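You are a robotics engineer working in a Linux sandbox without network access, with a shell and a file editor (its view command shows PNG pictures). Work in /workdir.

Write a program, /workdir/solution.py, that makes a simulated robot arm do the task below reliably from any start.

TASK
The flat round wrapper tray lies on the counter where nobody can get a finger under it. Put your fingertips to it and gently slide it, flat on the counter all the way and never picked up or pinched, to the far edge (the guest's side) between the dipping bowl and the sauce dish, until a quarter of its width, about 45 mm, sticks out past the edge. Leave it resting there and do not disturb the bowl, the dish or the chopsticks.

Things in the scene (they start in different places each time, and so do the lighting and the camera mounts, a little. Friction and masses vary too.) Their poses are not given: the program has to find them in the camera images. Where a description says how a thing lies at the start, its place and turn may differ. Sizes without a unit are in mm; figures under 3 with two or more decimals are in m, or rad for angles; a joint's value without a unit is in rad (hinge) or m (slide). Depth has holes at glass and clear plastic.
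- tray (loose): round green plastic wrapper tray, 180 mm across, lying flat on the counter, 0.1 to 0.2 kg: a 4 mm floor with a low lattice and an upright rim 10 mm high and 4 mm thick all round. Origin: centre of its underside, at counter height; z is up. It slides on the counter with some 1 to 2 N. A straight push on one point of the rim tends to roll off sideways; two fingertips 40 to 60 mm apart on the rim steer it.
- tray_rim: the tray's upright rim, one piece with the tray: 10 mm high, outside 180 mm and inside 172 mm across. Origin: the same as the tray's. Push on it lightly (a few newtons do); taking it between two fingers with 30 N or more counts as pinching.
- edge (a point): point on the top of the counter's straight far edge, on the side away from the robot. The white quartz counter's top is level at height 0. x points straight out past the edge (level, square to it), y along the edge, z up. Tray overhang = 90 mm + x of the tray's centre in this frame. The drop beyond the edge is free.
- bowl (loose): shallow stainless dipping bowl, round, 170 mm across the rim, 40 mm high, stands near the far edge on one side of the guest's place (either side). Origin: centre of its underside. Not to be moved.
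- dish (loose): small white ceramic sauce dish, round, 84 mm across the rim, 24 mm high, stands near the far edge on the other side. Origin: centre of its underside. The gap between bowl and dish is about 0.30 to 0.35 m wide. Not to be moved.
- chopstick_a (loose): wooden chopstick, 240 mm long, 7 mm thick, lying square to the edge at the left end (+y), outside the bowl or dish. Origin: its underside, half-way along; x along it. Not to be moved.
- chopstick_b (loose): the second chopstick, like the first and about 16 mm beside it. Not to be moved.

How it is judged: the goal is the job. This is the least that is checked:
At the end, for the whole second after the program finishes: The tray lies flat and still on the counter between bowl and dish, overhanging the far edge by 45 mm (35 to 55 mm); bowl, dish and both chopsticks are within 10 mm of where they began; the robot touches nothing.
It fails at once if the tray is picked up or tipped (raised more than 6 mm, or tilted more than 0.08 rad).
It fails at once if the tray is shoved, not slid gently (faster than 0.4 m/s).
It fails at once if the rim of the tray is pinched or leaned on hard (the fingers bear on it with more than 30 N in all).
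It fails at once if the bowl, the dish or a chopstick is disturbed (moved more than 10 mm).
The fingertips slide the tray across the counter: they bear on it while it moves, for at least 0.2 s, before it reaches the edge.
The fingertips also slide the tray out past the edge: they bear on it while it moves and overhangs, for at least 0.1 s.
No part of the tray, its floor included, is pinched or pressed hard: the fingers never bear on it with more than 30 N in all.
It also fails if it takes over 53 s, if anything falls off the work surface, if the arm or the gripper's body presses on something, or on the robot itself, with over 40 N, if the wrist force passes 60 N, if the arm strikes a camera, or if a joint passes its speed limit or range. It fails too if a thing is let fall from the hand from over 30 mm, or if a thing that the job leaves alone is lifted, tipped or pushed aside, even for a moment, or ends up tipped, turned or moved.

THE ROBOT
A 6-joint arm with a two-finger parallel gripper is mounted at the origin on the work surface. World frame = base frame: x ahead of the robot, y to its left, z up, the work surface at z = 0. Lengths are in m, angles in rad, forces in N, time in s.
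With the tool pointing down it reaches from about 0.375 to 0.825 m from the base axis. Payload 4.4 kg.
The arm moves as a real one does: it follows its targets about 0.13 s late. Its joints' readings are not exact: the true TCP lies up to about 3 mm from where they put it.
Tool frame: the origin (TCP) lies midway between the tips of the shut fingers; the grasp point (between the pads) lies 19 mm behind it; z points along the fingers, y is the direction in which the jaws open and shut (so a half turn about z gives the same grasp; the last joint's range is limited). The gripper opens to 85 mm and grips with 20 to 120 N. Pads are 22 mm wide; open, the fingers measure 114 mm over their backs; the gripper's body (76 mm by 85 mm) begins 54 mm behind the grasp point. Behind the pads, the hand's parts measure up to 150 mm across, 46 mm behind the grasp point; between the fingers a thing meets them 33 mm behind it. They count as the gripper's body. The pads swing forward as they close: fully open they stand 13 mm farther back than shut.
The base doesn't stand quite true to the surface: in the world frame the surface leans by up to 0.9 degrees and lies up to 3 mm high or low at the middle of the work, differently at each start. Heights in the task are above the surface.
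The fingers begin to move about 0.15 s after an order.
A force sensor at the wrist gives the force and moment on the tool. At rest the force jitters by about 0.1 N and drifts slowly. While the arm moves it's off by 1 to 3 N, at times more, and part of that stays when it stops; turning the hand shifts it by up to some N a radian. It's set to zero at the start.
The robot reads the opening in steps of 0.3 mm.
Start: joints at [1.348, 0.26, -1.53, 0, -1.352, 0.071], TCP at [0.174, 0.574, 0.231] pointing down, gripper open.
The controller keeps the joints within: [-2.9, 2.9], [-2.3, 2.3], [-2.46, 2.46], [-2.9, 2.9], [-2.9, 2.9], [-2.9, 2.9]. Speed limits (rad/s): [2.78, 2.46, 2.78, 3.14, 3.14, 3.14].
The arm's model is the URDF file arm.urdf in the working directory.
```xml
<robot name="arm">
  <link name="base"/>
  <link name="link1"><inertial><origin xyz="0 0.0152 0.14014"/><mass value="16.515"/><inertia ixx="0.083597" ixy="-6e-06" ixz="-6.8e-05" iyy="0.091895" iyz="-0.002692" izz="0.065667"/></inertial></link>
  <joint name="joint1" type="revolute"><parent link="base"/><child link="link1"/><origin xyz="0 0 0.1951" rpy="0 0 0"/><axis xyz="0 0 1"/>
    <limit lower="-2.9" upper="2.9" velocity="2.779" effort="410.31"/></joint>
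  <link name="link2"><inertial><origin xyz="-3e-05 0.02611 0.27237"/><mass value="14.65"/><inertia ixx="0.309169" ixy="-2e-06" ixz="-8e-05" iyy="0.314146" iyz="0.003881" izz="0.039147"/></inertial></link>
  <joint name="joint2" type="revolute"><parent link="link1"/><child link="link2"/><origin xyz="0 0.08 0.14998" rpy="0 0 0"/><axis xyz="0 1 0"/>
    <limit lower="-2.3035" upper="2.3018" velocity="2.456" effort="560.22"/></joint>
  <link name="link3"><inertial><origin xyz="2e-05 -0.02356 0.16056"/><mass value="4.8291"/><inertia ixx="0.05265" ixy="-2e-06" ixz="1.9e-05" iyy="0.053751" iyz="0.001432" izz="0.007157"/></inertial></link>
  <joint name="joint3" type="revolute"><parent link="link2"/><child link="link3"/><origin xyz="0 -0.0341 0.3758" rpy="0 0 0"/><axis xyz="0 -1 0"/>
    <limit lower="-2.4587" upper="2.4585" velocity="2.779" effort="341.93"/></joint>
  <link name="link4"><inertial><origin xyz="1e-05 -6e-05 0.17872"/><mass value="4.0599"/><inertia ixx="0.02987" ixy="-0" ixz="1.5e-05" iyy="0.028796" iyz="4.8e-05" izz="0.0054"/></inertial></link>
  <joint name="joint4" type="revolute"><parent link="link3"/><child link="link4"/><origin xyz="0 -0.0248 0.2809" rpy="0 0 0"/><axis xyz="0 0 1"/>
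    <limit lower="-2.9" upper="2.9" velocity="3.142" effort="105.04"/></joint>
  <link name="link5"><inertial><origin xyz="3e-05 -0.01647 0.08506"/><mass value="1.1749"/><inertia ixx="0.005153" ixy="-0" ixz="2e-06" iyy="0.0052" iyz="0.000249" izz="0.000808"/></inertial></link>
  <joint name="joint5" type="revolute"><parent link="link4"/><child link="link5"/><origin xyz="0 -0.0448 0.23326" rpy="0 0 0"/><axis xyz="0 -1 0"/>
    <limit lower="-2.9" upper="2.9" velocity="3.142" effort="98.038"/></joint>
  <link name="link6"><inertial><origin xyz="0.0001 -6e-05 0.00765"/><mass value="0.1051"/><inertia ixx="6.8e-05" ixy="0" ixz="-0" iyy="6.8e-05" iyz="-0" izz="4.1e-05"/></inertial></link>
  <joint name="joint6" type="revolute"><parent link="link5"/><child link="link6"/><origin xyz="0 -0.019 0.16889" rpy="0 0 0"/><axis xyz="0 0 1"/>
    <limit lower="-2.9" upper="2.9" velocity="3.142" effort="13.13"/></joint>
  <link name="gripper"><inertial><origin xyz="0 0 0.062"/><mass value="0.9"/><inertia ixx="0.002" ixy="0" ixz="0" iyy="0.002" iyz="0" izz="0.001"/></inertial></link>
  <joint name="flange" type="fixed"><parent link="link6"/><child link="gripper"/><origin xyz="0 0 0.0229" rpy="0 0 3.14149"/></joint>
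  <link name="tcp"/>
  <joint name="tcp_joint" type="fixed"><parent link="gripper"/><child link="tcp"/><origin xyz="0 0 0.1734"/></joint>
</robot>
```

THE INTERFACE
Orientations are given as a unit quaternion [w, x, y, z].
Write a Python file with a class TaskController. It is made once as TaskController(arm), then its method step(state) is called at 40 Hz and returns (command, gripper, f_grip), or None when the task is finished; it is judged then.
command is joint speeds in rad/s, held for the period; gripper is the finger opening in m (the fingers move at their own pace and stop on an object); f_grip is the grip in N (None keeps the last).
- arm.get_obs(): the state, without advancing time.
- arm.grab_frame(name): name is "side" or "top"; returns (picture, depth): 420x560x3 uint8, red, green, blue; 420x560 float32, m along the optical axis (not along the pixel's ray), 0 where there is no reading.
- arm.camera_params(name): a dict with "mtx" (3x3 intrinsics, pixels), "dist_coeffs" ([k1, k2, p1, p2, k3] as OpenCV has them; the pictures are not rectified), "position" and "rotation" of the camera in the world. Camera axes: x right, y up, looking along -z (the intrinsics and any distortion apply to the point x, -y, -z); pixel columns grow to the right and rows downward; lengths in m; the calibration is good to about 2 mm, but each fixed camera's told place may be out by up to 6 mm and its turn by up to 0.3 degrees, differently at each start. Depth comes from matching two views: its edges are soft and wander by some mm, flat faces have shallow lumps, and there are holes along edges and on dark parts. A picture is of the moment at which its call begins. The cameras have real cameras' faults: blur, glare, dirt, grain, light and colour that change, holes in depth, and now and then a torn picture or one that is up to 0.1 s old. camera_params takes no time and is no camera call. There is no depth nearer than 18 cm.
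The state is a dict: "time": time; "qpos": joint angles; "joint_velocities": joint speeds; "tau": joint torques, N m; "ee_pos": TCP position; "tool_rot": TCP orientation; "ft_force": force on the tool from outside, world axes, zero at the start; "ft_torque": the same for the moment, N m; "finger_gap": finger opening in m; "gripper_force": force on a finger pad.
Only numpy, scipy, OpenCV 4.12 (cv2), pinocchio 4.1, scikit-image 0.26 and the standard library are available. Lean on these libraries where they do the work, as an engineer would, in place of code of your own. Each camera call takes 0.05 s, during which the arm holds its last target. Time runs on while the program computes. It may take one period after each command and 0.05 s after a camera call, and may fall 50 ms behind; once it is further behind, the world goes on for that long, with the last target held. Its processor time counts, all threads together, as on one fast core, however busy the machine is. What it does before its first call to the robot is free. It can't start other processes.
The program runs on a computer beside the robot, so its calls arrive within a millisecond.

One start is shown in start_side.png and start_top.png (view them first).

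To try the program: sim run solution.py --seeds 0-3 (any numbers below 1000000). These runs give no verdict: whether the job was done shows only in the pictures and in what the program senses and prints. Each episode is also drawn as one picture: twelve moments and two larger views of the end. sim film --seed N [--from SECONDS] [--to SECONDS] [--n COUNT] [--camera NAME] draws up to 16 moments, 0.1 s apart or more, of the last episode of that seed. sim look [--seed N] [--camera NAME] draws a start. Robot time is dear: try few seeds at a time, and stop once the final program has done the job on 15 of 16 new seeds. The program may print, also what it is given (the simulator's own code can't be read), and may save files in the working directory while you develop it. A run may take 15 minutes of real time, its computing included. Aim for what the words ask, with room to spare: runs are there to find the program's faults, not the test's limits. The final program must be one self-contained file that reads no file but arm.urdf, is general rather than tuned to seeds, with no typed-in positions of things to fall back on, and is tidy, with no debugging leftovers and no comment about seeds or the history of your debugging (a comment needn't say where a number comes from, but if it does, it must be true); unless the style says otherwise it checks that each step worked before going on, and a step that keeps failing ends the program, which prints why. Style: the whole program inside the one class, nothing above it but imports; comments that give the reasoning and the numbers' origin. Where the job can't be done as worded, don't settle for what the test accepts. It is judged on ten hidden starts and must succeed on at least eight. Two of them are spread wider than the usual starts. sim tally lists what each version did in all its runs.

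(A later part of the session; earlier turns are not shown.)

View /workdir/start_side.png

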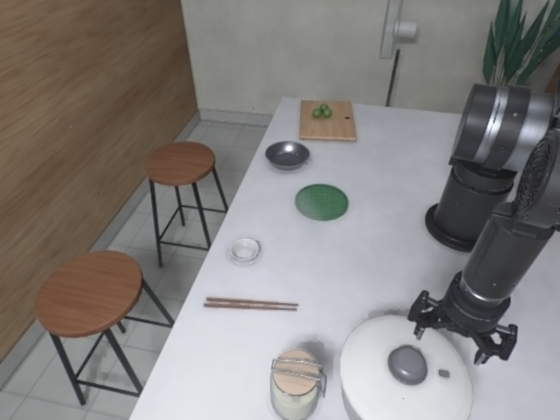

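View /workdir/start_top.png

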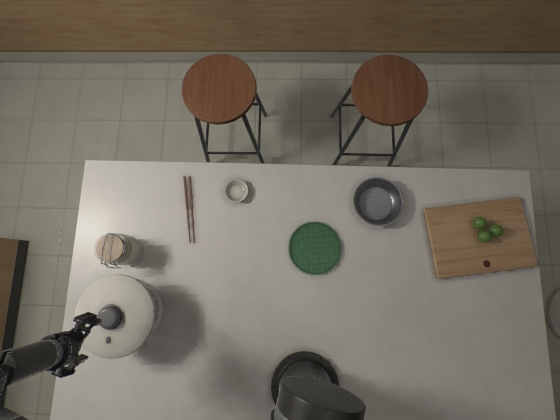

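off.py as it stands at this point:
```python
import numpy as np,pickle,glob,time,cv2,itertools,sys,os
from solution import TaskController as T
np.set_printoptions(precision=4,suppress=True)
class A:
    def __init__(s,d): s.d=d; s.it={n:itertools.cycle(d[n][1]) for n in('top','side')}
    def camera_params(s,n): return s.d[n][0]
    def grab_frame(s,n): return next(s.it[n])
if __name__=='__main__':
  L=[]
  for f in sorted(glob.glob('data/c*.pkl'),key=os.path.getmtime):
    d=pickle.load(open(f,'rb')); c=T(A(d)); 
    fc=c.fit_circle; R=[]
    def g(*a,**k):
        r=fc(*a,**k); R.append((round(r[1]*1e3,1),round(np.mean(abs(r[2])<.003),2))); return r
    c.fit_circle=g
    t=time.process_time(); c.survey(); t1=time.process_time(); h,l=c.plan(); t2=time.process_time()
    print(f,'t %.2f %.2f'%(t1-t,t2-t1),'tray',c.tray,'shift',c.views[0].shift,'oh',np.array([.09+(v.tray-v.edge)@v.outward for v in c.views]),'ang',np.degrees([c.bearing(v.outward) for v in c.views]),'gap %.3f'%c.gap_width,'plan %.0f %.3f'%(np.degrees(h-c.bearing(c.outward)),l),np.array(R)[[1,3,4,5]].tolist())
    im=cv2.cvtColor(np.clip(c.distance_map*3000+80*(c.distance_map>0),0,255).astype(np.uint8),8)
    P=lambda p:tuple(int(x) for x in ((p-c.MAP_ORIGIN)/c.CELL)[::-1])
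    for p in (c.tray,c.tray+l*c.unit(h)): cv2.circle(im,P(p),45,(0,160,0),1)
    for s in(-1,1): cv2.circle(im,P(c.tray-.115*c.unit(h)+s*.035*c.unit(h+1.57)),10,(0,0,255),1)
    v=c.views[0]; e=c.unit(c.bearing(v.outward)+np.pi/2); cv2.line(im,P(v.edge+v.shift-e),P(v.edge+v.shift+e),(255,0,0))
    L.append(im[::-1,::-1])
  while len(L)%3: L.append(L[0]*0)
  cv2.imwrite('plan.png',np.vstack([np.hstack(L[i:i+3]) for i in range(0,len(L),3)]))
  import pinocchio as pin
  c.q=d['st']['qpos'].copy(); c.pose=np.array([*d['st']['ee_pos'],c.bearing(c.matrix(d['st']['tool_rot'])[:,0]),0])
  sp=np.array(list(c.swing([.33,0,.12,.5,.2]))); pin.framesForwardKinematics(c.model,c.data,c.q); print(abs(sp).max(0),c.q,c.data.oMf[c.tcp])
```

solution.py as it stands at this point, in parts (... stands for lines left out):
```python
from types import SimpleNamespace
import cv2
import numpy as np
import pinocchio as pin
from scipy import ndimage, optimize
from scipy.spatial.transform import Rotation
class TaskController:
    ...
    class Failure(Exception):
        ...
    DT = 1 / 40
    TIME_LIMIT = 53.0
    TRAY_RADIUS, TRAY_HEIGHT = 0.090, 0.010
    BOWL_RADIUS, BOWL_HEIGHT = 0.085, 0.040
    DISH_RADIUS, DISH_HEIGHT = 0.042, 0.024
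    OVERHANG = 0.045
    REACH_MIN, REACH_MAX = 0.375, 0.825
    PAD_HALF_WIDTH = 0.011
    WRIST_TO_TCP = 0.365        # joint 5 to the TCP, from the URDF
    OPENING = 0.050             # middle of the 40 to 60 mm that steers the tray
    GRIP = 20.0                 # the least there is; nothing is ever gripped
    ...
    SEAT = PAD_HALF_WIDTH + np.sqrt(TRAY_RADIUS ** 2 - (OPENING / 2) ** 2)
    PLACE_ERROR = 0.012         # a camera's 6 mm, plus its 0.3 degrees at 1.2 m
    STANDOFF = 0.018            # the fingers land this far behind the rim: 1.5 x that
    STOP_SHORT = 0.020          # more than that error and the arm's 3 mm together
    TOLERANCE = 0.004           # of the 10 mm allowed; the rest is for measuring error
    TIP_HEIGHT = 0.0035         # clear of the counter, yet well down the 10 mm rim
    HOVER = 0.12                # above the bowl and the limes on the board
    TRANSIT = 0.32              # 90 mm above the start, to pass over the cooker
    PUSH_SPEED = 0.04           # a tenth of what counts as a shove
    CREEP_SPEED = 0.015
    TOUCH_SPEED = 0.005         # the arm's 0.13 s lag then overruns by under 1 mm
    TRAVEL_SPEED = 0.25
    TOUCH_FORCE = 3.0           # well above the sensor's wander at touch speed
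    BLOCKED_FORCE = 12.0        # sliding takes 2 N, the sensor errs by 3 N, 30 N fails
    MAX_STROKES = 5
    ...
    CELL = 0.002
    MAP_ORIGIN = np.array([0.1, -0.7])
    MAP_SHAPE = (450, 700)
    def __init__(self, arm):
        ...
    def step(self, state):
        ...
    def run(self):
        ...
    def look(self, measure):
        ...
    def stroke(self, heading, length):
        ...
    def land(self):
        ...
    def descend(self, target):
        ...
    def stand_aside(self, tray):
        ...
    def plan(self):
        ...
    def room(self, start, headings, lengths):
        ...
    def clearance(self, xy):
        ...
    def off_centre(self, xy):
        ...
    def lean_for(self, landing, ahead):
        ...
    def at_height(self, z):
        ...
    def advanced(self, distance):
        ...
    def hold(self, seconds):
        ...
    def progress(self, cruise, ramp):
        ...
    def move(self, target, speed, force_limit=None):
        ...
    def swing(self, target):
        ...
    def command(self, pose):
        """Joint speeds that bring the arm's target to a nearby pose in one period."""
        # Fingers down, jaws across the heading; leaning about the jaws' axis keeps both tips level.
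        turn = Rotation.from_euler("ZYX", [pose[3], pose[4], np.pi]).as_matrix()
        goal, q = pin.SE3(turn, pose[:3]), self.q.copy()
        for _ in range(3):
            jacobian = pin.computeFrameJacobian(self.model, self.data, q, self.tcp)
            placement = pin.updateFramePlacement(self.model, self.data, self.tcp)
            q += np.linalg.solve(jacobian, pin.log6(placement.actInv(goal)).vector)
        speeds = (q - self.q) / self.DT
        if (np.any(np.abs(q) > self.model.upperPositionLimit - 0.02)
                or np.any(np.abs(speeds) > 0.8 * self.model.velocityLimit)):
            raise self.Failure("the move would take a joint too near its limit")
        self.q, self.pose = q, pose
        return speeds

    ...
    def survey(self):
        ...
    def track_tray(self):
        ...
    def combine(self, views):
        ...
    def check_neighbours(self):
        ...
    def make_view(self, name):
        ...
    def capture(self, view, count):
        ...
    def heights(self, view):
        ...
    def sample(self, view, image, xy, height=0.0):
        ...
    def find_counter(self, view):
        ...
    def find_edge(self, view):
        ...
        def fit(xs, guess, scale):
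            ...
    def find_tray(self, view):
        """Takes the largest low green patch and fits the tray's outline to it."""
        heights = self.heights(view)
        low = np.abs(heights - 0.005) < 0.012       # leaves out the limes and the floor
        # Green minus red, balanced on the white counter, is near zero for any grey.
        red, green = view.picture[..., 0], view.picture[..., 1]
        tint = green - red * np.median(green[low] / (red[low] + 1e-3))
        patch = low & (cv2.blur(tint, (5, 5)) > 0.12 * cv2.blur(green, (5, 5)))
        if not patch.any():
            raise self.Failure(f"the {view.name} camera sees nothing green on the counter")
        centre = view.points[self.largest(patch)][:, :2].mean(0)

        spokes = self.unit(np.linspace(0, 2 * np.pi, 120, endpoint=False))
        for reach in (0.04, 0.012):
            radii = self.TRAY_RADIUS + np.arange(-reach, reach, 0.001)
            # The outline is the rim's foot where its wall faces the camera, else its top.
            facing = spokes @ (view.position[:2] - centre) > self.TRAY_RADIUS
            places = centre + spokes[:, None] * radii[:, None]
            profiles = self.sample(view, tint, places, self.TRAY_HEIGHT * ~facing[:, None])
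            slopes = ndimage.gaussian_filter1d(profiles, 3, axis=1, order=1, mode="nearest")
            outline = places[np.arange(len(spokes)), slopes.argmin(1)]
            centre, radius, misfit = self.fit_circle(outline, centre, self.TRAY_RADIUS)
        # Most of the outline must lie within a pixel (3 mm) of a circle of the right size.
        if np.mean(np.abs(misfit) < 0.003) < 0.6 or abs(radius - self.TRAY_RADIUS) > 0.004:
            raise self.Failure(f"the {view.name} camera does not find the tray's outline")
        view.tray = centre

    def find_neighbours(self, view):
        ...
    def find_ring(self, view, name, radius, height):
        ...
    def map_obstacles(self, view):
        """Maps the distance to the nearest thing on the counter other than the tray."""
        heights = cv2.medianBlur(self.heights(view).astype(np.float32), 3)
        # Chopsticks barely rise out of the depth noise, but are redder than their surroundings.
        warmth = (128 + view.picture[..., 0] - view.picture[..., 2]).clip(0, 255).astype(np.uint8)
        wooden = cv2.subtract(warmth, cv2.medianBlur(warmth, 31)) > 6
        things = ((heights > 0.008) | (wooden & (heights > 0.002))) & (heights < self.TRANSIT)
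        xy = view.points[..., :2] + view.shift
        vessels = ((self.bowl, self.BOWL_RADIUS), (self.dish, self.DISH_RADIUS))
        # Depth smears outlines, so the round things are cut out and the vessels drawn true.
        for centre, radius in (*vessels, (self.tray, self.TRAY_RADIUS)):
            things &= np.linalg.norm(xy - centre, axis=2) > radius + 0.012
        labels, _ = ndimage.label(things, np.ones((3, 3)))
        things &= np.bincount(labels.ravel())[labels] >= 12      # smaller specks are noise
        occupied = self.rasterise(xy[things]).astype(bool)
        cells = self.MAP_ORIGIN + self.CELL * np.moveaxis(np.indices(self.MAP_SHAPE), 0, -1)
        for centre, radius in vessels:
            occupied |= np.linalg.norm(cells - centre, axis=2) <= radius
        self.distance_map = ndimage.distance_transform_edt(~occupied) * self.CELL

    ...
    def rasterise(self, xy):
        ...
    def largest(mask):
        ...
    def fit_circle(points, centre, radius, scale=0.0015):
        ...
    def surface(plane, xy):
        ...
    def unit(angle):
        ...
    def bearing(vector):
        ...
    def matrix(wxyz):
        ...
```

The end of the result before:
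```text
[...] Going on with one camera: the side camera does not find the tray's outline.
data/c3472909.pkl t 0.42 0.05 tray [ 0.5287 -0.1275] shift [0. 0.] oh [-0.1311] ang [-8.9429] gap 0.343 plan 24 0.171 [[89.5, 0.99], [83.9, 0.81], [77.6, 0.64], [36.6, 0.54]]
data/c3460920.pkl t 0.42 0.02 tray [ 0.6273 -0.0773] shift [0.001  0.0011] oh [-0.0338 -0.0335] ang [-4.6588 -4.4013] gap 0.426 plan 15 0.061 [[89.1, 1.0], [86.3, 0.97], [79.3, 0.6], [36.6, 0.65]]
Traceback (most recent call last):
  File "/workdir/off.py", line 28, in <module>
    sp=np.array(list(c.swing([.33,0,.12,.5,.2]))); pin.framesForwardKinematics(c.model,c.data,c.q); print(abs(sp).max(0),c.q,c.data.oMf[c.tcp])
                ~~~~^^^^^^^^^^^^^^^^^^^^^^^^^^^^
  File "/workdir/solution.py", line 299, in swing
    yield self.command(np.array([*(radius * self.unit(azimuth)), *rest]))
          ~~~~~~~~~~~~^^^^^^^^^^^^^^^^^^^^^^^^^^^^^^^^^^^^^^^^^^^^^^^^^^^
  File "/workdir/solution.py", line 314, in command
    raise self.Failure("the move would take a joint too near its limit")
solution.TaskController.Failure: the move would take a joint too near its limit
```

```bash
cd /workdir; cat > t.py <<'E'
from off import *
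import pinocchio as pin
L=[]
for f in sorted(glob.glob('data/c*.pkl'),key=os.path.getmtime):
    d=pickle.load(open(f,'rb')); c=T(A(d)); V=list(c.views); c.survey()
    col=[]
    for v in V:
        g=np.moveaxis(np.indices((240,240)),0,-1)*.001-.12+c.tray
        im=c.sample(v,v.picture,g,.005); t=np.clip((im[...,1]-im[...,0])*4+60,0,255)
        col+= [im[...,::-1],np.dstack([t]*3)]
    L.append(np.vstack(col))
    P=V[1].points; m=(P[...,0]>.27)&(P[...,1]>.3)&(P[...,1]<.8)&(P[...,2]<.4); print('tall',np.sort(P[m][:,2])[-20])
cv2.imwrite('t.png',np.hstack(L))
c.q=d['st']['qpos'].copy(); c.pose=np.array([*d['st']['ee_pos'],c.bearing(c.matrix(d['st']['tool_rot'])[:,0]),0])
pin.framesForwardKinematics(c.model,c.data,c.q); print(c.data.oMf[c.tcp],c.pose)
c.data=c.model.createData(); pin.computeFrameJacobian(c.model,c.data,c.q,c.tcp); print(pin.updateFramePlacement(c.model,c.data,c.tcp))
for s in c.swing([.33,0,.12,.5,.2]): print(s,c.q)
E
python3 t.py 2>&1 | (head -24; echo ...; tail -14)
```

View /workdir/t.png

View /workdir/plan.png

```text
[ WARN:0@3.951] global loadsave.cpp:1063 imwrite_ Unsupported depth image for selected encoder is fallbacked to CV_8U.
tall 0.1485240253735961
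tall 0.18714247274569007
tall 0.18253899395463724
tall 0.035172892573339
Going on with one camera: the side camera does not find the tray's outline.
tall 0.18341012169970683
tall 0.1910012044083974
  R =
   0.289577    0.957155 -0.00028986
   0.957154   -0.289577 -0.00100851
-0.00104924 1.46005e-05   -0.999999
  p = 0.173673 0.573984 0.230724
 [0.1737 0.574  0.2307 1.277  0.    ]
  R =
          -1 -0.000102654            0
 0.000102654           -1            0
           0            0            1
  p =      0      0 0.1963

Traceback (most recent call last):
  File "/workdir/t.py", line 17, in <module>
    for s in c.swing([.33,0,.12,.5,.2]): print(s,c.q)
             ~~~~~~~^^^^^^^^^^^^^^^^^^^
...
solution.TaskController.Failure: the move would take a joint too near its limit
```

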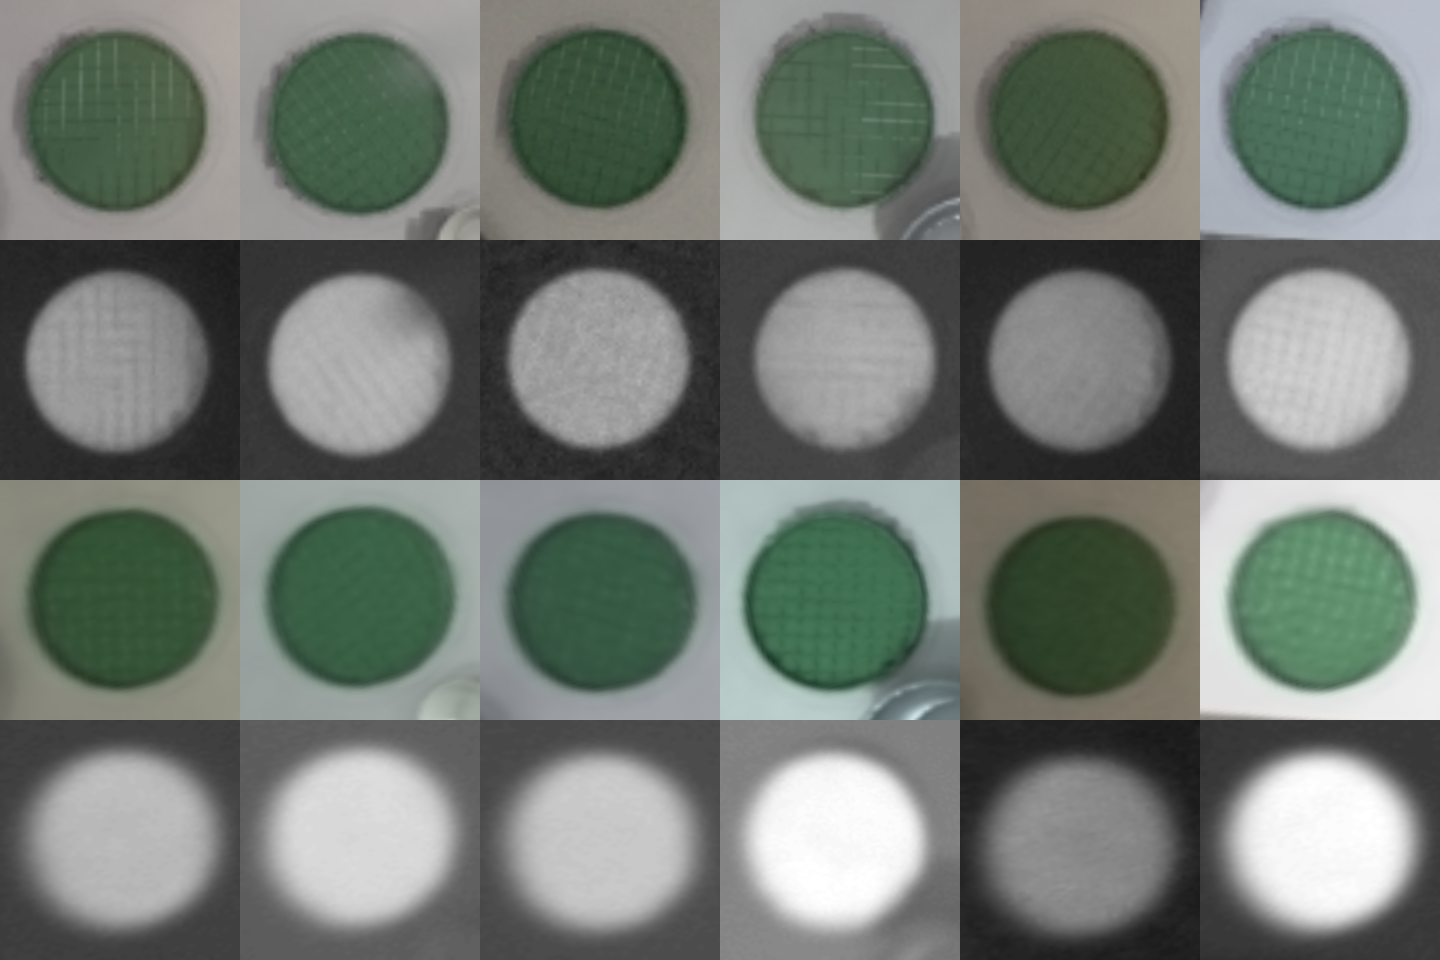

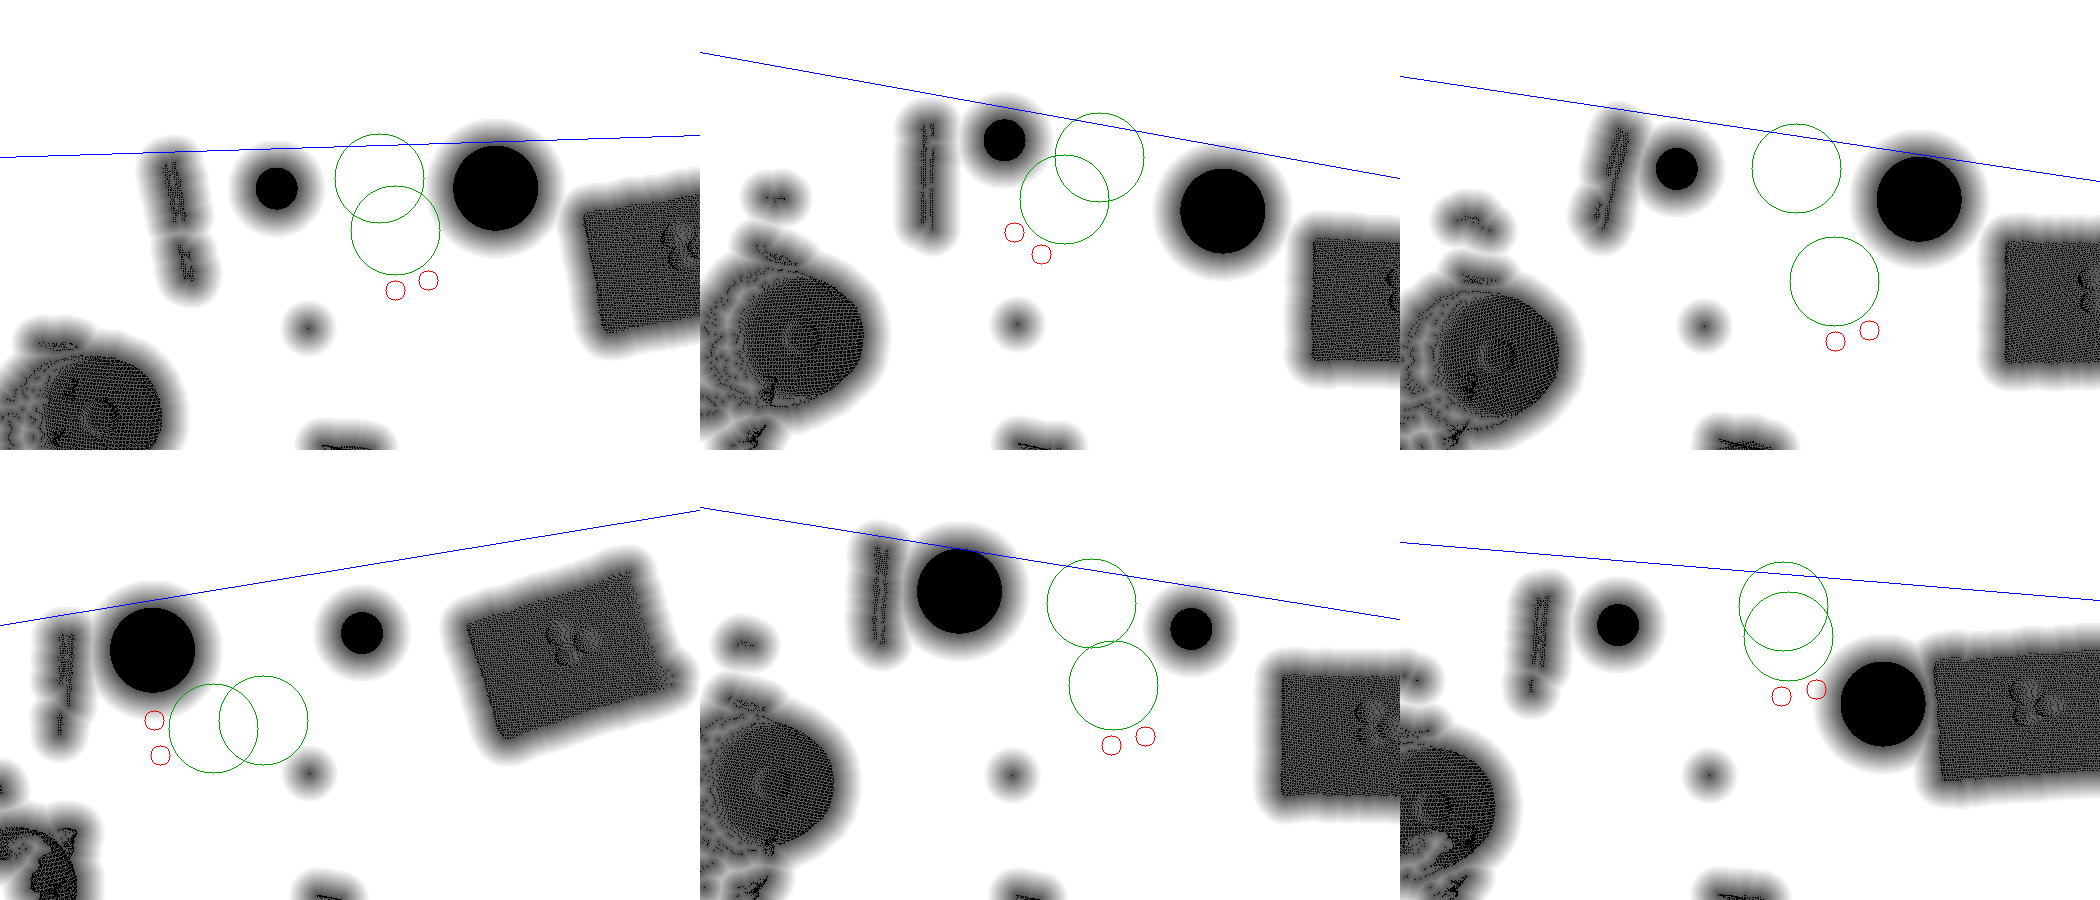

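```bash
cd /workdir; python3 - <<'E'
s=open('solution.py').read()
def R(a,b):
    global s
    assert s.count(a)==1,a
    s=s.replace(a,b)
R("""            placement = pin.updateFramePlacement(self.model, self.data, self.tcp)
            q += np.linalg.solve(jacobian, pin.log6(placement.actInv(goal)).vector)
""","""            pin.framesForwardKinematics(self.model, self.data, q)
            q += np.linalg.solve(jacobian, pin.log6(self.data.oMf[self.tcp].actInv(goal)).vector)
""")
R("""        things = ((heights > 0.008) | (wooden & (heights > 0.002))) & (heights < self.TRANSIT)
""","""        things = (heights > 0.008) | (wooden & (heights > 0.002))
        things &= view.points[..., 2] < self.TRANSIT             # not the arm, nor depth holes
""")
R("(0.04, 0.012)","(0.04, 0.015)")
R("""of a circle of the right size.
""","""of a circle of about the right
        # size; colour blur and the dark rim shrink it evenly, which leaves the centre true.
""")
R("self.TRAY_RADIUS) > 0.004","self.TRAY_RADIUS) > 0.009")
open('solution.py','w').write(s)
E
cat > tail.py <<'E'

import pickle
Base=TaskController
np.set_printoptions(precision=4,suppress=True)
class Rec:
    def __init__(s,a): s.a=a; s.f={'top':[],'side':[]}
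    def camera_params(s,n): return s.a.camera_params(n)
    def grab_frame(s,n):
        r=s.a.grab_frame(n); s.f[n].append(r); return r
class TaskController(Base):
    def __init__(s,arm):
        super().__init__(Rec(arm)); s.log=[]
    def combine(s,V):
        super().combine(V); print('  t %.1f'%s.state['time'],'tray',s.tray,'oh',np.array([.09+(v.tray-v.edge)@v.outward for v in V]),'qerr %.4f'%abs(s.q-s.state['qpos']).max())
    def plan(s):
        h,l=super().plan(); print('  plan %.0f %.3f'%(np.degrees(h-s.bearing(s.outward)),l),'bias',s.bias); return h,l
    def step(s,st):
        r=super().step(st); s.log.append([st['time'],*st['ee_pos'],*st['ft_force'],*s.pose,*st['qpos']])
        if r is None:
            try: print('  touch',s.touch_heights,'bias',s.bias,'off %.3f'%s.off_centre(s.tray),'moved',np.linalg.norm(np.array(s.find_neighbours(s.views[0]))-[s.bowl,s.dish],axis=1))
            except Exception as e: print(e)
            d={n:(s.arm.camera_params(n),s.arm.f[n]) for n in s.arm.f}; d['log']=np.array(s.log); d['st']=st
            k=int(abs(d['top'][0]['position'][0])*1e7); print('  file',k); pickle.dump(d,open(f'/workdir/data/r{k}.pkl','wb'))
        return r
E
python3 off.py && cat solution.py tail.py > dbg.py && sim run dbg.py --seeds 0-2
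```

```text
data/c3427218.pkl t 0.37 0.03 tray [ 0.5387 -0.0913] shift [-0.001   0.0033] oh [-0.0807 -0.0811] ang [1.6733 1.6007] gap 0.311 plan 15 0.110 [[89.6, 0.98], [87.0, 0.95], [78.2, 0.6], [36.7, 0.66]]
data/c3536209.pkl t 0.35 0.02 tray [ 0.601  -0.0296] shift [-0.0036  0.0008] oh [-0.0692 -0.0689] ang [-10.1432 -10.0241] gap 0.332 plan -30 0.109 [[89.6, 1.0], [87.9, 1.0], [78.6, 0.64], [36.0, 0.61]]
data/c3441299.pkl t 0.38 0.05 tray [ 0.4378 -0.1684] shift [0.002  0.0016] oh [-0.1858 -0.1862] ang [-8.4518 -8.3445] gap 0.362 plan 27 0.237 [[88.8, 1.0], [87.0, 0.98], [77.7, 0.62], [36.4, 0.6]]
data/c3504414.pkl t 0.39 0.04 tray [0.4427 0.272 ] shift [ 0.0012 -0.0043] oh [-0.1821 -0.1829] ang [9.3088 9.163 ] gap 0.293 plan -90 0.100 [[89.1, 0.98], [87.8, 0.99], [78.6, 0.6], [36.1, 0.62]]
data/c3472909.pkl t 0.35 0.05 tray [ 0.5315 -0.1268] shift [0.0028 0.0007] oh [-0.1311 -0.1324] ang [-8.9429 -8.5178] gap 0.343 plan 24 0.172 [[89.5, 0.99], [82.6, 0.8], [77.7, 0.64], [36.6, 0.54]]
data/c3460920.pkl t 0.45 0.02 tray [ 0.6273 -0.0774] shift [0.0011 0.001 ] oh [-0.0338 -0.0334] ang [-4.6588 -4.4013] gap 0.426 plan 15 0.061 [[89.1, 1.0], [86.2, 0.85], [79.3, 0.6], [36.6, 0.65]]
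[0.8632 0.3059 0.5067 0.0728 0.065  0.3169] [ 0.1961 -0.1686 -2.2276 -0.0622 -1.2742 -0.2799]   R =
   0.860089    0.479426   -0.174349
   0.469869   -0.877583  -0.0952472
  -0.198669 1.57142e-16   -0.980067
  p =        0.33 3.46945e-17        0.12

seed 0: ran (13.92 s, 0.17 s of it while the program computed)
  peaks (forces smoothed over 0.04 s; joint_speed as a share of its limit): {'wrist_N': 25.18, 'joint_speed': 0.35}
  printed:
      t 0.1 tray [ 0.601  -0.0295] oh [-0.0694 -0.069 ] qerr 0.0000
      plan -30 0.109 bias [0. 0.]
    The fingers met something unexpected.
      t 11.9 tray [ 0.601  -0.0296] oh [-0.0692 -0.0692] qerr 0.0058
    Stroke of 109 mm: overhang -69.2 mm.
    The tray did not go where it was pushed.
    Stopped: the bowl is not to be seen.
    the bowl is not to be seen
      file 3536209
seed 1: stopped at 10.71 s: the force at the wrist passed 60 N (10.71 s, 0.17 s of it while the program computed)
  peaks (forces smoothed over 0.04 s; joint_speed as a share of its limit): {'wrist_N': 61.3, 'joint_speed': 0.3}
  printed:
      t 0.1 tray [0.4427 0.272 ] oh [-0.1823 -0.1829] qerr 0.0000
      plan -90 0.100 bias [0. 0.]
    The fingers met something unexpected.
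seed 2: ran (21.05 s, 0.17 s of it while the program computed)
  peaks (forces smoothed over 0.04 s; joint_speed as a share of its limit): {'wrist_N': 29.44, 'joint_speed': 0.33}
  printed:
      t 0.1 tray [ 0.4376 -0.1683] oh [-0.186  -0.1863] qerr 0.0000
      plan 27 0.237 bias [0. 0.]
      t 19.1 tray [ 0.671  -0.0893] oh [0.0336 0.0327] qerr 0.0047
    Stroke of 237 mm: overhang 33.2 mm.
    Stopped: the bowl is not to be seen.
    the bowl is not to be seen
      file 3441299
seed 0 drawn, picture: /workdir/pics/film_9_0.png
seed 1 drawn, picture: /workdir/pics/film_9_1.png
seed 2 drawn, picture: /workdir/pics/film_9_2.png
3 run
```

```bash
cd /workdir; cat > lg.py <<'E'
import pickle,sys,numpy as np
np.set_printoptions(precision=2,suppress=True,linewidth=150)
L=pickle.load(open(f'data/r{sys.argv[1]}.pkl','rb'))['log']
for r in L[(L[:,0]>float(sys.argv[2]))&(L[:,0]<float(sys.argv[3]))][::int(sys.argv[4])]: print('%.2f'%r[0],r[1:4]*1e3,'cmd-act',(r[7:10]-r[1:4])*1e3,'F',r[4:7])
E
python3 lg.py 3536209 4 10 3; echo; python3 lg.py 3441299 6 17 6
python3 -c "
import pickle,cv2,numpy as np
cv2.imwrite('t.png',np.vstack([np.hstack([pickle.load(open(f'data/r{k}.pkl','rb'))[n][1][-1][0][...,::-1] for n in('top','side')]) for k in (3536209,3441299)]))"
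```

View /workdir/t.png

```text
4.03 [514.87  44.95 284.29] cmd-act [ -2.26  -0.16 -40.95] F [-0.15 -0.13  0.64]
4.10 [513.86  44.79 265.39] cmd-act [ -1.25   0.   -40.45] F [ 0.96 -2.16  0.08]
4.17 [513.32  44.69 246.21] cmd-act [ -0.71   0.1  -39.66] F [ 0.5  -2.9   0.21]
4.25 [513.29  44.68 227.39] cmd-act [ -0.67   0.11 -39.25] F [ 0.65 -2.59  0.81]
4.33 [513.46  44.71 208.85] cmd-act [ -0.84   0.08 -39.1 ] F [-0.39 -1.22  0.25]
4.40 [513.61  44.74 190.41] cmd-act [ -0.99   0.05 -39.07] F [-0.64 -0.73  0.  ]
4.47 [513.72  44.75 172.07] cmd-act [ -1.1    0.04 -39.12] F [ 1.09 -0.16 -1.18]
4.55 [513.81  44.76 153.72] cmd-act [ -1.2    0.03 -39.17] F [ 1.71  0.07 -1.21]
4.62 [513.91  44.78 135.35] cmd-act [ -1.3    0.01 -39.2 ] F [ 1.7  -2.19 -0.09]
4.70 [514.    44.8  116.98] cmd-act [ -1.39  -0.01 -39.23] F [ 0.05 -2.84  0.43]
4.78 [514.08  44.82  98.57] cmd-act [ -1.47  -0.03 -39.01] F [-0.37 -2.48  0.34]
4.85 [514.12  44.82  80.16] cmd-act [ -1.5   -0.03 -36.12] F [ 0.8  -2.44 -0.73]
4.92 [513.7   44.75  62.14] cmd-act [ -1.08   0.04 -27.3 ] F [ 1.12 -1.01  0.48]
5.00 [512.13  44.47  46.13] cmd-act [  0.49   0.32 -14.16] F [ 1.59 -2.17 -0.86]
5.08 [510.05  44.12  34.79] cmd-act [ 2.57  0.67 -3.03] F [ 0.32 -2.13 -2.39]
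5.15 [509.39  44.01  29.83] cmd-act [3.22 0.78 1.93] F [-0.63 -1.74 -1.58]
5.22 [510.1   44.13  29.47] cmd-act [2.52 0.67 2.29] F [ 0.47 -1.8  -0.21]
5.30 [510.85  44.25  30.18] cmd-act [1.77 0.54 1.58] F [ 0.79 -1.54 -0.35]
5.38 [511.57  44.37  31.16] cmd-act [ 1.05  0.42 -0.18] F [ 0.37 -1.07 -0.02]
5.45 [512.23  44.49  31.87] cmd-act [ 0.39  0.3  -3.61] F [ 0.27 -1.5   0.21]
5.53 [513.31  44.67  31.93] cmd-act [-0.69  0.12 -6.67] F [ 0.36 -1.66  0.37]
5.60 [515.    44.97  31.75] cmd-act [-2.38 -0.18 -9.49] F [ 0.26 -1.28  0.35]
5.67 [516.13  45.17  30.22] cmd-act [ -3.51  -0.38 -10.97] F [ 1.02 -1.34  0.68]
5.75 [516.22  45.18  26.87] cmd-act [ -3.6   -0.38 -10.61] F [ 0.82 -1.79  0.64]
5.83 [515.57  45.07  22.34] cmd-act [-2.96 -0.28 -9.03] F [ 0.73 -1.83  0.19]
5.90 [514.8   44.94  17.69] cmd-act [-2.19 -0.14 -5.88] F [ 0.56 -2.44  0.48]
5.97 [514.12  44.82  13.8 ] cmd-act [-1.5  -0.03 -2.05] F [ 0.83 -1.74  0.21]
6.05 [513.53  44.71  11.62] cmd-act [-0.92  0.08  0.14] F [ 0.57 -1.17 -0.19]
6.12 [513.02  44.67  10.95] cmd-act [-0.4   0.12  0.81] F [ 0.58 -1.02 -0.14]
6.20 [512.3   44.83  10.49] cmd-act [ 0.32 -0.03  1.25] F [ 0.54 -1.23 -0.04]
6.28 [511.88  44.94  10.24] cmd-act [ 0.74 -0.15  1.2 ] F [ 0.39 -1.3  -0.26]
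6.35 [511.91  44.97  10.21] cmd-act [ 0.7  -0.18  0.86] F [ 0.62 -1.23 -0.05]
6.42 [512.11  45.02  10.2 ] cmd-act [ 0.51 -0.22  0.5 ] F [ 0.42 -1.34 -0.41]
6.50 [512.36  45.04  10.21] cmd-act [ 0.26 -0.25  0.12] F [ 0.42 -1.25 -0.16]
6.58 [512.61  45.09  10.2 ] cmd-act [ 0.01 -0.3  -0.25] F [ 0.37 -1.36 -0.18]
6.65 [512.89  45.14  10.21] cmd-act [-0.27 -0.35 -0.63] F [ 0.65 -1.32 -0.21]
6.72 [513.14  45.19  10.2 ] cmd-act [-0.53 -0.4  -0.99] F [ 0.76 -1.22  0.02]
6.80 [513.42  45.22  10.21] cmd-act [-0.8  -0.43 -1.37] F [ 0.34 -1.2  -0.1 ]
6.88 [513.66  45.27  10.19] cmd-act [-1.05 -0.48 -1.74] F [ 0.44 -1.21 -0.02]
6.95 [513.95  45.33  10.21] cmd-act [-1.34 -0.53 -2.13] F [ 0.28 -1.07  0.11]
7.03 [514.22  45.37  10.21] cmd-act [-1.6  -0.58 -2.5 ] F [ 0.41 -1.27 -0.23]
7.10 [514.46  45.41  10.19] cmd-act [-1.85 -0.62 -2.86] F [ 0.56 -0.95  0.1 ]
7.17 [514.22  45.37   9.9 ] cmd-act [-1.61 -0.58 -2.93] F [ 0.17 -0.92 -0.  ]
7.25 [513.95  45.33   9.59] cmd-act [-1.33 -0.53 -3.  ] F [ 0.34 -1.04 -0.42]
7.33 [514.04  45.34   9.41] cmd-act [-1.42 -0.55 -3.19] F [ 0.81 -1.08 -0.02]
7.40 [513.87  45.31   8.75] cmd-act [-1.26 -0.52 -2.91] F [ 0.52 -1.16  0.34]
7.47 [513.46  45.23   7.7 ] cmd-act [-0.84 -0.44 -2.23] F [ 0.59 -1.13 -0.18]
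7.55 [512.98  45.16   6.57] cmd-act [-0.37 -0.37 -1.47] F [ 0.98 -1.04 -0.15]
7.62 [512.64  45.1    5.62] cmd-act [-0.02 -0.3  -0.9 ] F [ 0.55 -1.07 -0.58]
7.70 [512.5   45.07   4.99] cmd-act [ 0.12 -0.28 -0.64] F [ 0.66 -1.03 -0.32]
7.78 [512.53  45.08   4.65] cmd-act [ 0.08 -0.29 -0.67] F [ 0.74 -0.98 -0.2 ]
7.85 [512.68  45.1    4.46] cmd-act [-0.07 -0.31 -0.86] F [ 0.84 -1.1  -0.12]
7.92 [512.83  45.13   4.28] cmd-act [-0.21 -0.34 -1.05] F [ 0.77 -0.85  0.15]
8.00 [512.95  45.15   4.04] cmd-act [-0.33 -0.36 -1.19] F [ 0.59 -1.18 -0.06]
8.07 [512.97  45.15   3.68] cmd-act [-0.35 -0.36 -1.2 ] F [ 0.87 -0.84 -0.08]
8.15 [512.96  45.15   3.25] cmd-act [-0.34 -0.36 -1.14] F [ 0.52 -1.19 -0.02]
8.22 [512.92  45.15   2.81] cmd-act [-0.31 -0.35 -1.07] F [ 0.57 -1.16  0.23]
8.30 [512.91  45.15   2.39] cmd-act [-0.3  -0.36 -1.02] F [ 0.75 -1.34  0.04]
8.38 [512.93  45.15   2.01] cmd-act [-0.32 -0.36 -1.02] F [ 0.49 -1.54 -0.02]
8.45 [512.97  45.16   1.66] cmd-act [-0.35 -0.36 -1.04] F [ 0.29 -1.28  0.3 ]
8.53 [513.02  45.16   1.36] cmd-act [0. 0. 0.] F [-0.75 -0.7   6.01]
8.60 [513.05  45.17   1.24] cmd-act [-0.03 -0.01  0.36] F [-1.55  0.31 19.88]
8.68 [513.05  45.16   1.24] cmd-act [-0.03 -0.    2.25] F [-1.63  0.26 19.63]
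8.75 [513.06  45.17   1.25] cmd-act [-0.04 -0.01  3.56] F [-1.63  0.29 19.61]
8.82 [513.05  45.17   1.24] cmd-act [-0.03 -0.    3.62] F [-1.62  0.29 19.69]
8.90 [513.05  45.17   1.24] cmd-act [-0.03 -0.01  3.62] F [-1.67  0.31 19.65]
8.97 [513.06  45.17   1.25] cmd-act [-0.03 -0.    3.61] F [-1.53  0.15 19.67]
9.05 [513.04  45.18   1.23] cmd-act [ 0.03 -0.05  3.62] F [-1.58  0.22 19.64]
9.12 [513.05  45.18   1.24] cmd-act [ 1.16 -1.02  3.6 ] F [-1.59  0.39 19.84]
9.20 [513.05  45.18   1.24] cmd-act [ 3.41 -2.91  3.58] F [-1.59  0.29 19.66]
9.28 [513.12  44.92   1.27] cmd-act [ 5.63 -4.58  3.53] F [-4.88 10.53 18.5 ]
9.35 [514.05  43.64   1.72] cmd-act [-0.82  0.97 -0.33] F [ 1.59 -1.8   0.23]
9.43 [514.07  43.36   1.42] cmd-act [-1.86  2.11 -0.01] F [ 0.88 -1.1   0.46]
9.50 [514.05  43.37   1.42] cmd-act [-3.84  3.78  0.01] F [-0.58  0.11  1.31]
9.57 [513.91  43.91   1.35] cmd-act [-5.71  4.92  0.1 ] F [ 3.88 -6.79  5.27]
9.65 [513.31  44.72   1.25] cmd-act [-6.13  4.98  0.22] F [ 11.64 -16.52  20.31]
9.72 [511.81  46.12   1.32] cmd-act [-4.67  3.61  0.15] F [ 11.12 -10.96  13.33]
9.80 [510.12  47.19   1.41] cmd-act [-2.97  2.54  0.72] F [ 7.5  -4.98  7.51]
9.88 [509.21  47.63   1.45] cmd-act [-2.06  2.1   5.44] F [ 5.15 -3.37  4.86]
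9.95 [509.12  47.79   1.89] cmd-act [-1.97  1.93 16.76] F [ 0.26 -1.34 -0.38]

6.03 [ 331.39 -206.88   26.65] cmd-act [ -3.2    1.72 -10.06] F [-0.09  0.02  0.71]
6.17 [ 330.8  -206.59   19.15] cmd-act [-2.61  1.42 -8.55] F [0.04 0.22 0.33]
6.33 [ 329.42 -205.93   10.77] cmd-act [-1.23  0.77 -3.67] F [-0.01 -0.15 -0.29]
6.47 [ 328.74 -205.52    6.84] cmd-act [-0.55  0.36  0.26] F [-0.2  -0.06 -0.06]
6.62 [ 327.77 -204.71    6.01] cmd-act [ 0.41 -0.46  1.01] F [-0.48 -0.52 -0.05]
6.78 [ 327.67 -204.66    5.83] cmd-act [ 0.51 -0.51  0.46] F [-0.1  -0.05 -0.17]
6.92 [ 328.37 -205.      5.99] cmd-act [-0.18 -0.17 -0.46] F [ 0.04 -0.15  0.43]
7.08 [ 329.14 -205.36    6.16] cmd-act [-0.95  0.19 -1.36] F [-0.09 -0.2  -0.04]
7.22 [ 329.78 -205.67    6.16] cmd-act [-1.59  0.51 -2.11] F [-0.44 -0.16  0.13]
7.38 [ 330.41 -205.97    6.15] cmd-act [-2.23  0.8  -2.85] F [-0.51  0.02  0.18]
7.53 [ 330.59 -206.06    5.74] cmd-act [-2.4   0.9  -3.19] F [ 0.18 -0.07  0.54]
7.67 [ 328.97 -205.29    3.51] cmd-act [-0.79  0.12 -1.71] F [ 0.04 -0.54  0.02]
7.83 [ 328.2  -204.9     1.74] cmd-act [-0.01 -0.26 -0.68] F [-0.54 -0.41 -0.02]
7.97 [ 328.23 -204.92    0.98] cmd-act [-0.05 -0.25 -0.67] F [-0.26 -0.4   0.19]
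8.12 [ 328.52 -205.07    0.54] cmd-act [-0.33 -0.1  -0.98] F [ 0.06 -0.13  0.44]
8.28 [ 328.61 -205.11   -0.13] cmd-act [-0.43 -0.05 -1.06] F [-0.36 -0.41  0.03]
8.43 [ 328.57 -205.09   -0.98] cmd-act [-0.38 -0.08 -0.95] F [ 0.16 -0.49  0.1 ]
8.57 [ 328.59 -205.1    -1.74] cmd-act [-0.4  -0.06 -0.94] F [ 0.03 -0.47 -0.35]
8.72 [ 328.69 -205.14   -2.42] cmd-act [-0.5  -0.03 -1.  ] F [ 0.27 -0.47 -0.35]
8.88 [ 328.78 -205.19   -3.1 ] cmd-act [-0.59  0.02 -1.08] F [ 0.12 -0.55 -0.14]
9.03 [ 328.8  -205.2    -3.84] cmd-act [-0.61  0.03 -1.08] F [-0.16 -0.53 -0.05]
9.18 [ 328.85 -205.22   -4.56] cmd-act [-0.66  0.05 -1.1 ] F [ 0.04 -0.37 -0.19]
9.32 [ 328.91 -205.25   -5.28] cmd-act [-0.72  0.08 -1.14] F [ 0.13 -0.45 -0.12]
9.47 [ 328.85 -205.22   -5.68] cmd-act [ 0.05 -0.03  0.87] F [ 1.4   1.87 29.46]
9.62 [ 328.87 -205.22   -5.67] cmd-act [ 0.03 -0.03  3.67] F [ 1.24  1.76 29.54]
9.78 [ 328.9  -205.26   -5.44] cmd-act [-0.    0.01  3.44] F [-0.48 -0.33  3.69]
9.93 [ 327.85 -204.74   -5.22] cmd-act [ 1.32 -0.42  3.22] F [-0.55 -0.73 -0.26]
10.07 [ 327.61 -204.64   -4.22] cmd-act [6.5  1.14 2.27] F [-0.11 -0.56  0.04]
10.22 [ 331.59 -204.25   -2.17] cmd-act [8.21 2.67 0.29] F [-0.64 -0.9   0.02]
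10.38 [ 342.05 -203.3     0.98] cmd-act [ 3.44  3.63 -2.8 ] F [-1.01 -0.86  0.11]
10.53 [ 347.04 -200.24   -0.69] cmd-act [ 4.13  2.49 -1.08] F [-0.55 -0.3   0.22]
10.68 [ 351.15 -197.49   -2.27] cmd-act [5.71 1.64 0.57] F [-0.17  0.12  0.06]
10.82 [ 357.43 -195.8    -1.64] cmd-act [ 5.11  1.87 -0.  ] F [-0.68 -0.85 -0.26]
10.97 [ 363.73 -194.12   -0.91] cmd-act [ 4.5   2.1  -0.68] F [-0.22 -0.16  0.11]
11.12 [ 369.28 -192.16   -0.98] cmd-act [ 4.64  2.05 -0.54] F [-0.85 -0.17  0.67]
11.28 [ 374.77 -190.16   -1.17] cmd-act [ 4.83  1.97 -0.29] F [-0.82  0.15  1.19]
11.43 [ 380.46 -188.24   -1.12] cmd-act [ 4.83  1.97 -0.29] F [-0.37 -0.01  0.79]
11.57 [ 386.21 -186.34   -0.97] cmd-act [ 4.77  1.98 -0.37] F [-0.26 -0.51 -0.36]
11.72 [ 391.9  -184.41   -0.9 ] cmd-act [ 4.76  1.97 -0.38] F [-0.43 -0.01  0.3 ]
11.88 [ 397.58 -182.49   -0.86] cmd-act [ 4.77  1.96 -0.36] F [-0.18 -0.62  0.08]
12.03 [ 403.25 -180.58   -0.81] cmd-act [ 4.79  1.96 -0.35] F [-0.45 -0.48 -0.45]
12.18 [ 408.95 -178.66   -0.73] cmd-act [ 4.77  1.95 -0.37] F [-0.22 -0.08 -0.78]
12.32 [ 414.64 -176.74   -0.66] cmd-act [ 4.77  1.95 -0.38] F [-0.24 -0.39 -0.26]
12.47 [ 420.32 -174.82   -0.61] cmd-act [ 4.78  1.94 -0.37] F [-0.53 -0.96 -0.27]
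12.62 [ 425.98 -172.9    -0.56] cmd-act [ 4.8   1.93 -0.36] F [-0.79 -1.17 -0.05]
12.78 [ 431.68 -170.99   -0.49] cmd-act [ 4.78  1.94 -0.37] F [ 0.    0.24 -0.3 ]
12.93 [ 437.39 -169.07   -0.41] cmd-act [ 4.76  1.93 -0.39] F [-0.94 -0.37 -0.43]
13.07 [ 443.05 -167.15   -0.36] cmd-act [ 4.79  1.92 -0.38] F [-0.18 -0.5  -0.29]
13.22 [ 448.76 -165.24   -0.28] cmd-act [ 4.76  1.92 -0.4 ] F [-0.51 -0.45 -0.58]
13.38 [ 454.45 -163.32   -0.22] cmd-act [ 4.76  1.92 -0.39] F [-0.01 -0.56 -0.86]
13.53 [ 460.13 -161.41   -0.17] cmd-act [ 4.77  1.92 -0.39] F [-0.32 -0.08 -0.39]
13.68 [ 465.81 -159.48   -0.1 ] cmd-act [ 4.78  1.91 -0.4 ] F [ 0.03 -0.54 -0.64]
13.82 [ 471.5  -157.56   -0.04] cmd-act [ 4.77  1.9  -0.4 ] F [-0.37 -1.13 -0.58]
13.97 [ 477.2  -155.66    0.03] cmd-act [ 4.76  1.91 -0.41] F [-0.52 -0.1  -0.16]
14.12 [ 482.88 -153.78    0.1 ] cmd-act [ 4.77  1.95 -0.42] F [-0.08 -0.03 -0.51]
14.28 [ 488.52 -152.15    0.2 ] cmd-act [ 4.8   2.22 -0.46] F [-0.74 -0.3  -0.68]
14.43 [ 494.24 -150.24    0.28] cmd-act [ 4.77  2.23 -0.48] F [-0.11 -0.75 -0.24]
14.57 [ 499.91 -148.31    0.34] cmd-act [ 4.79  2.22 -0.48] F [-1.06  0.1  -0.14]
14.72 [ 505.61 -146.39    0.41] cmd-act [ 4.78  2.21 -0.49] F [-0.52 -0.24 -0.21]
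14.88 [ 511.29 -144.49    0.47] cmd-act [ 4.78  2.23 -0.48] F [-0.53 -0.47 -0.49]
15.03 [ 516.97 -142.57    0.52] cmd-act [ 4.79  2.21 -0.48] F [-1.11 -0.8  -0.18]
15.18 [ 522.66 -140.65    0.59] cmd-act [ 4.78  2.21 -0.49] F [-1.16  0.18 -0.46]
15.32 [ 528.35 -138.74    0.66] cmd-act [ 4.78  2.21 -0.5 ] F [-0.81  0.18  0.28]
15.47 [ 534.03 -136.81    0.71] cmd-act [ 4.79  2.2  -0.48] F [-1.1  -0.77  0.58]
15.62 [ 539.74 -134.91    0.8 ] cmd-act [ 4.76  2.21 -0.51] F [-0.45 -0.59  0.05]
15.78 [ 545.42 -132.99    0.85] cmd-act [ 4.77  2.21 -0.51] F [-0.33 -0.01 -0.06]
15.93 [ 551.11 -131.08    0.91] cmd-act [ 4.77  2.21 -0.51] F [0.07 0.38 0.25]
16.07 [ 556.79 -129.17    0.99] cmd-act [ 4.77  2.21 -0.52] F [-0.66 -0.16 -0.38]
16.23 [ 562.49 -127.24    1.04] cmd-act [ 4.76  2.2  -0.52] F [-0.3  -0.81 -0.24]
16.38 [ 568.14 -125.34    1.09] cmd-act [ 2.43  1.41 -0.53] F [-0.21 -0.58 -0.23]
16.52 [ 571.54 -123.92    0.61] cmd-act [-2.28 -0.45 -0.07] F [-0.03 -0.69  0.38]
16.68 [ 571.49 -123.87    0.51] cmd-act [-7.2  -2.17 -0.01] F [-0.3  -0.48  0.  ]
16.82 [ 566.38 -123.38    0.01] cmd-act [-3.39 -3.1   0.47] F [-0.74 -0.33  0.24]
16.98 [ 561.96 -124.45    1.18] cmd-act [ 1.03 -2.03  4.51] F [-0.21 -0.48 -0.28]
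```

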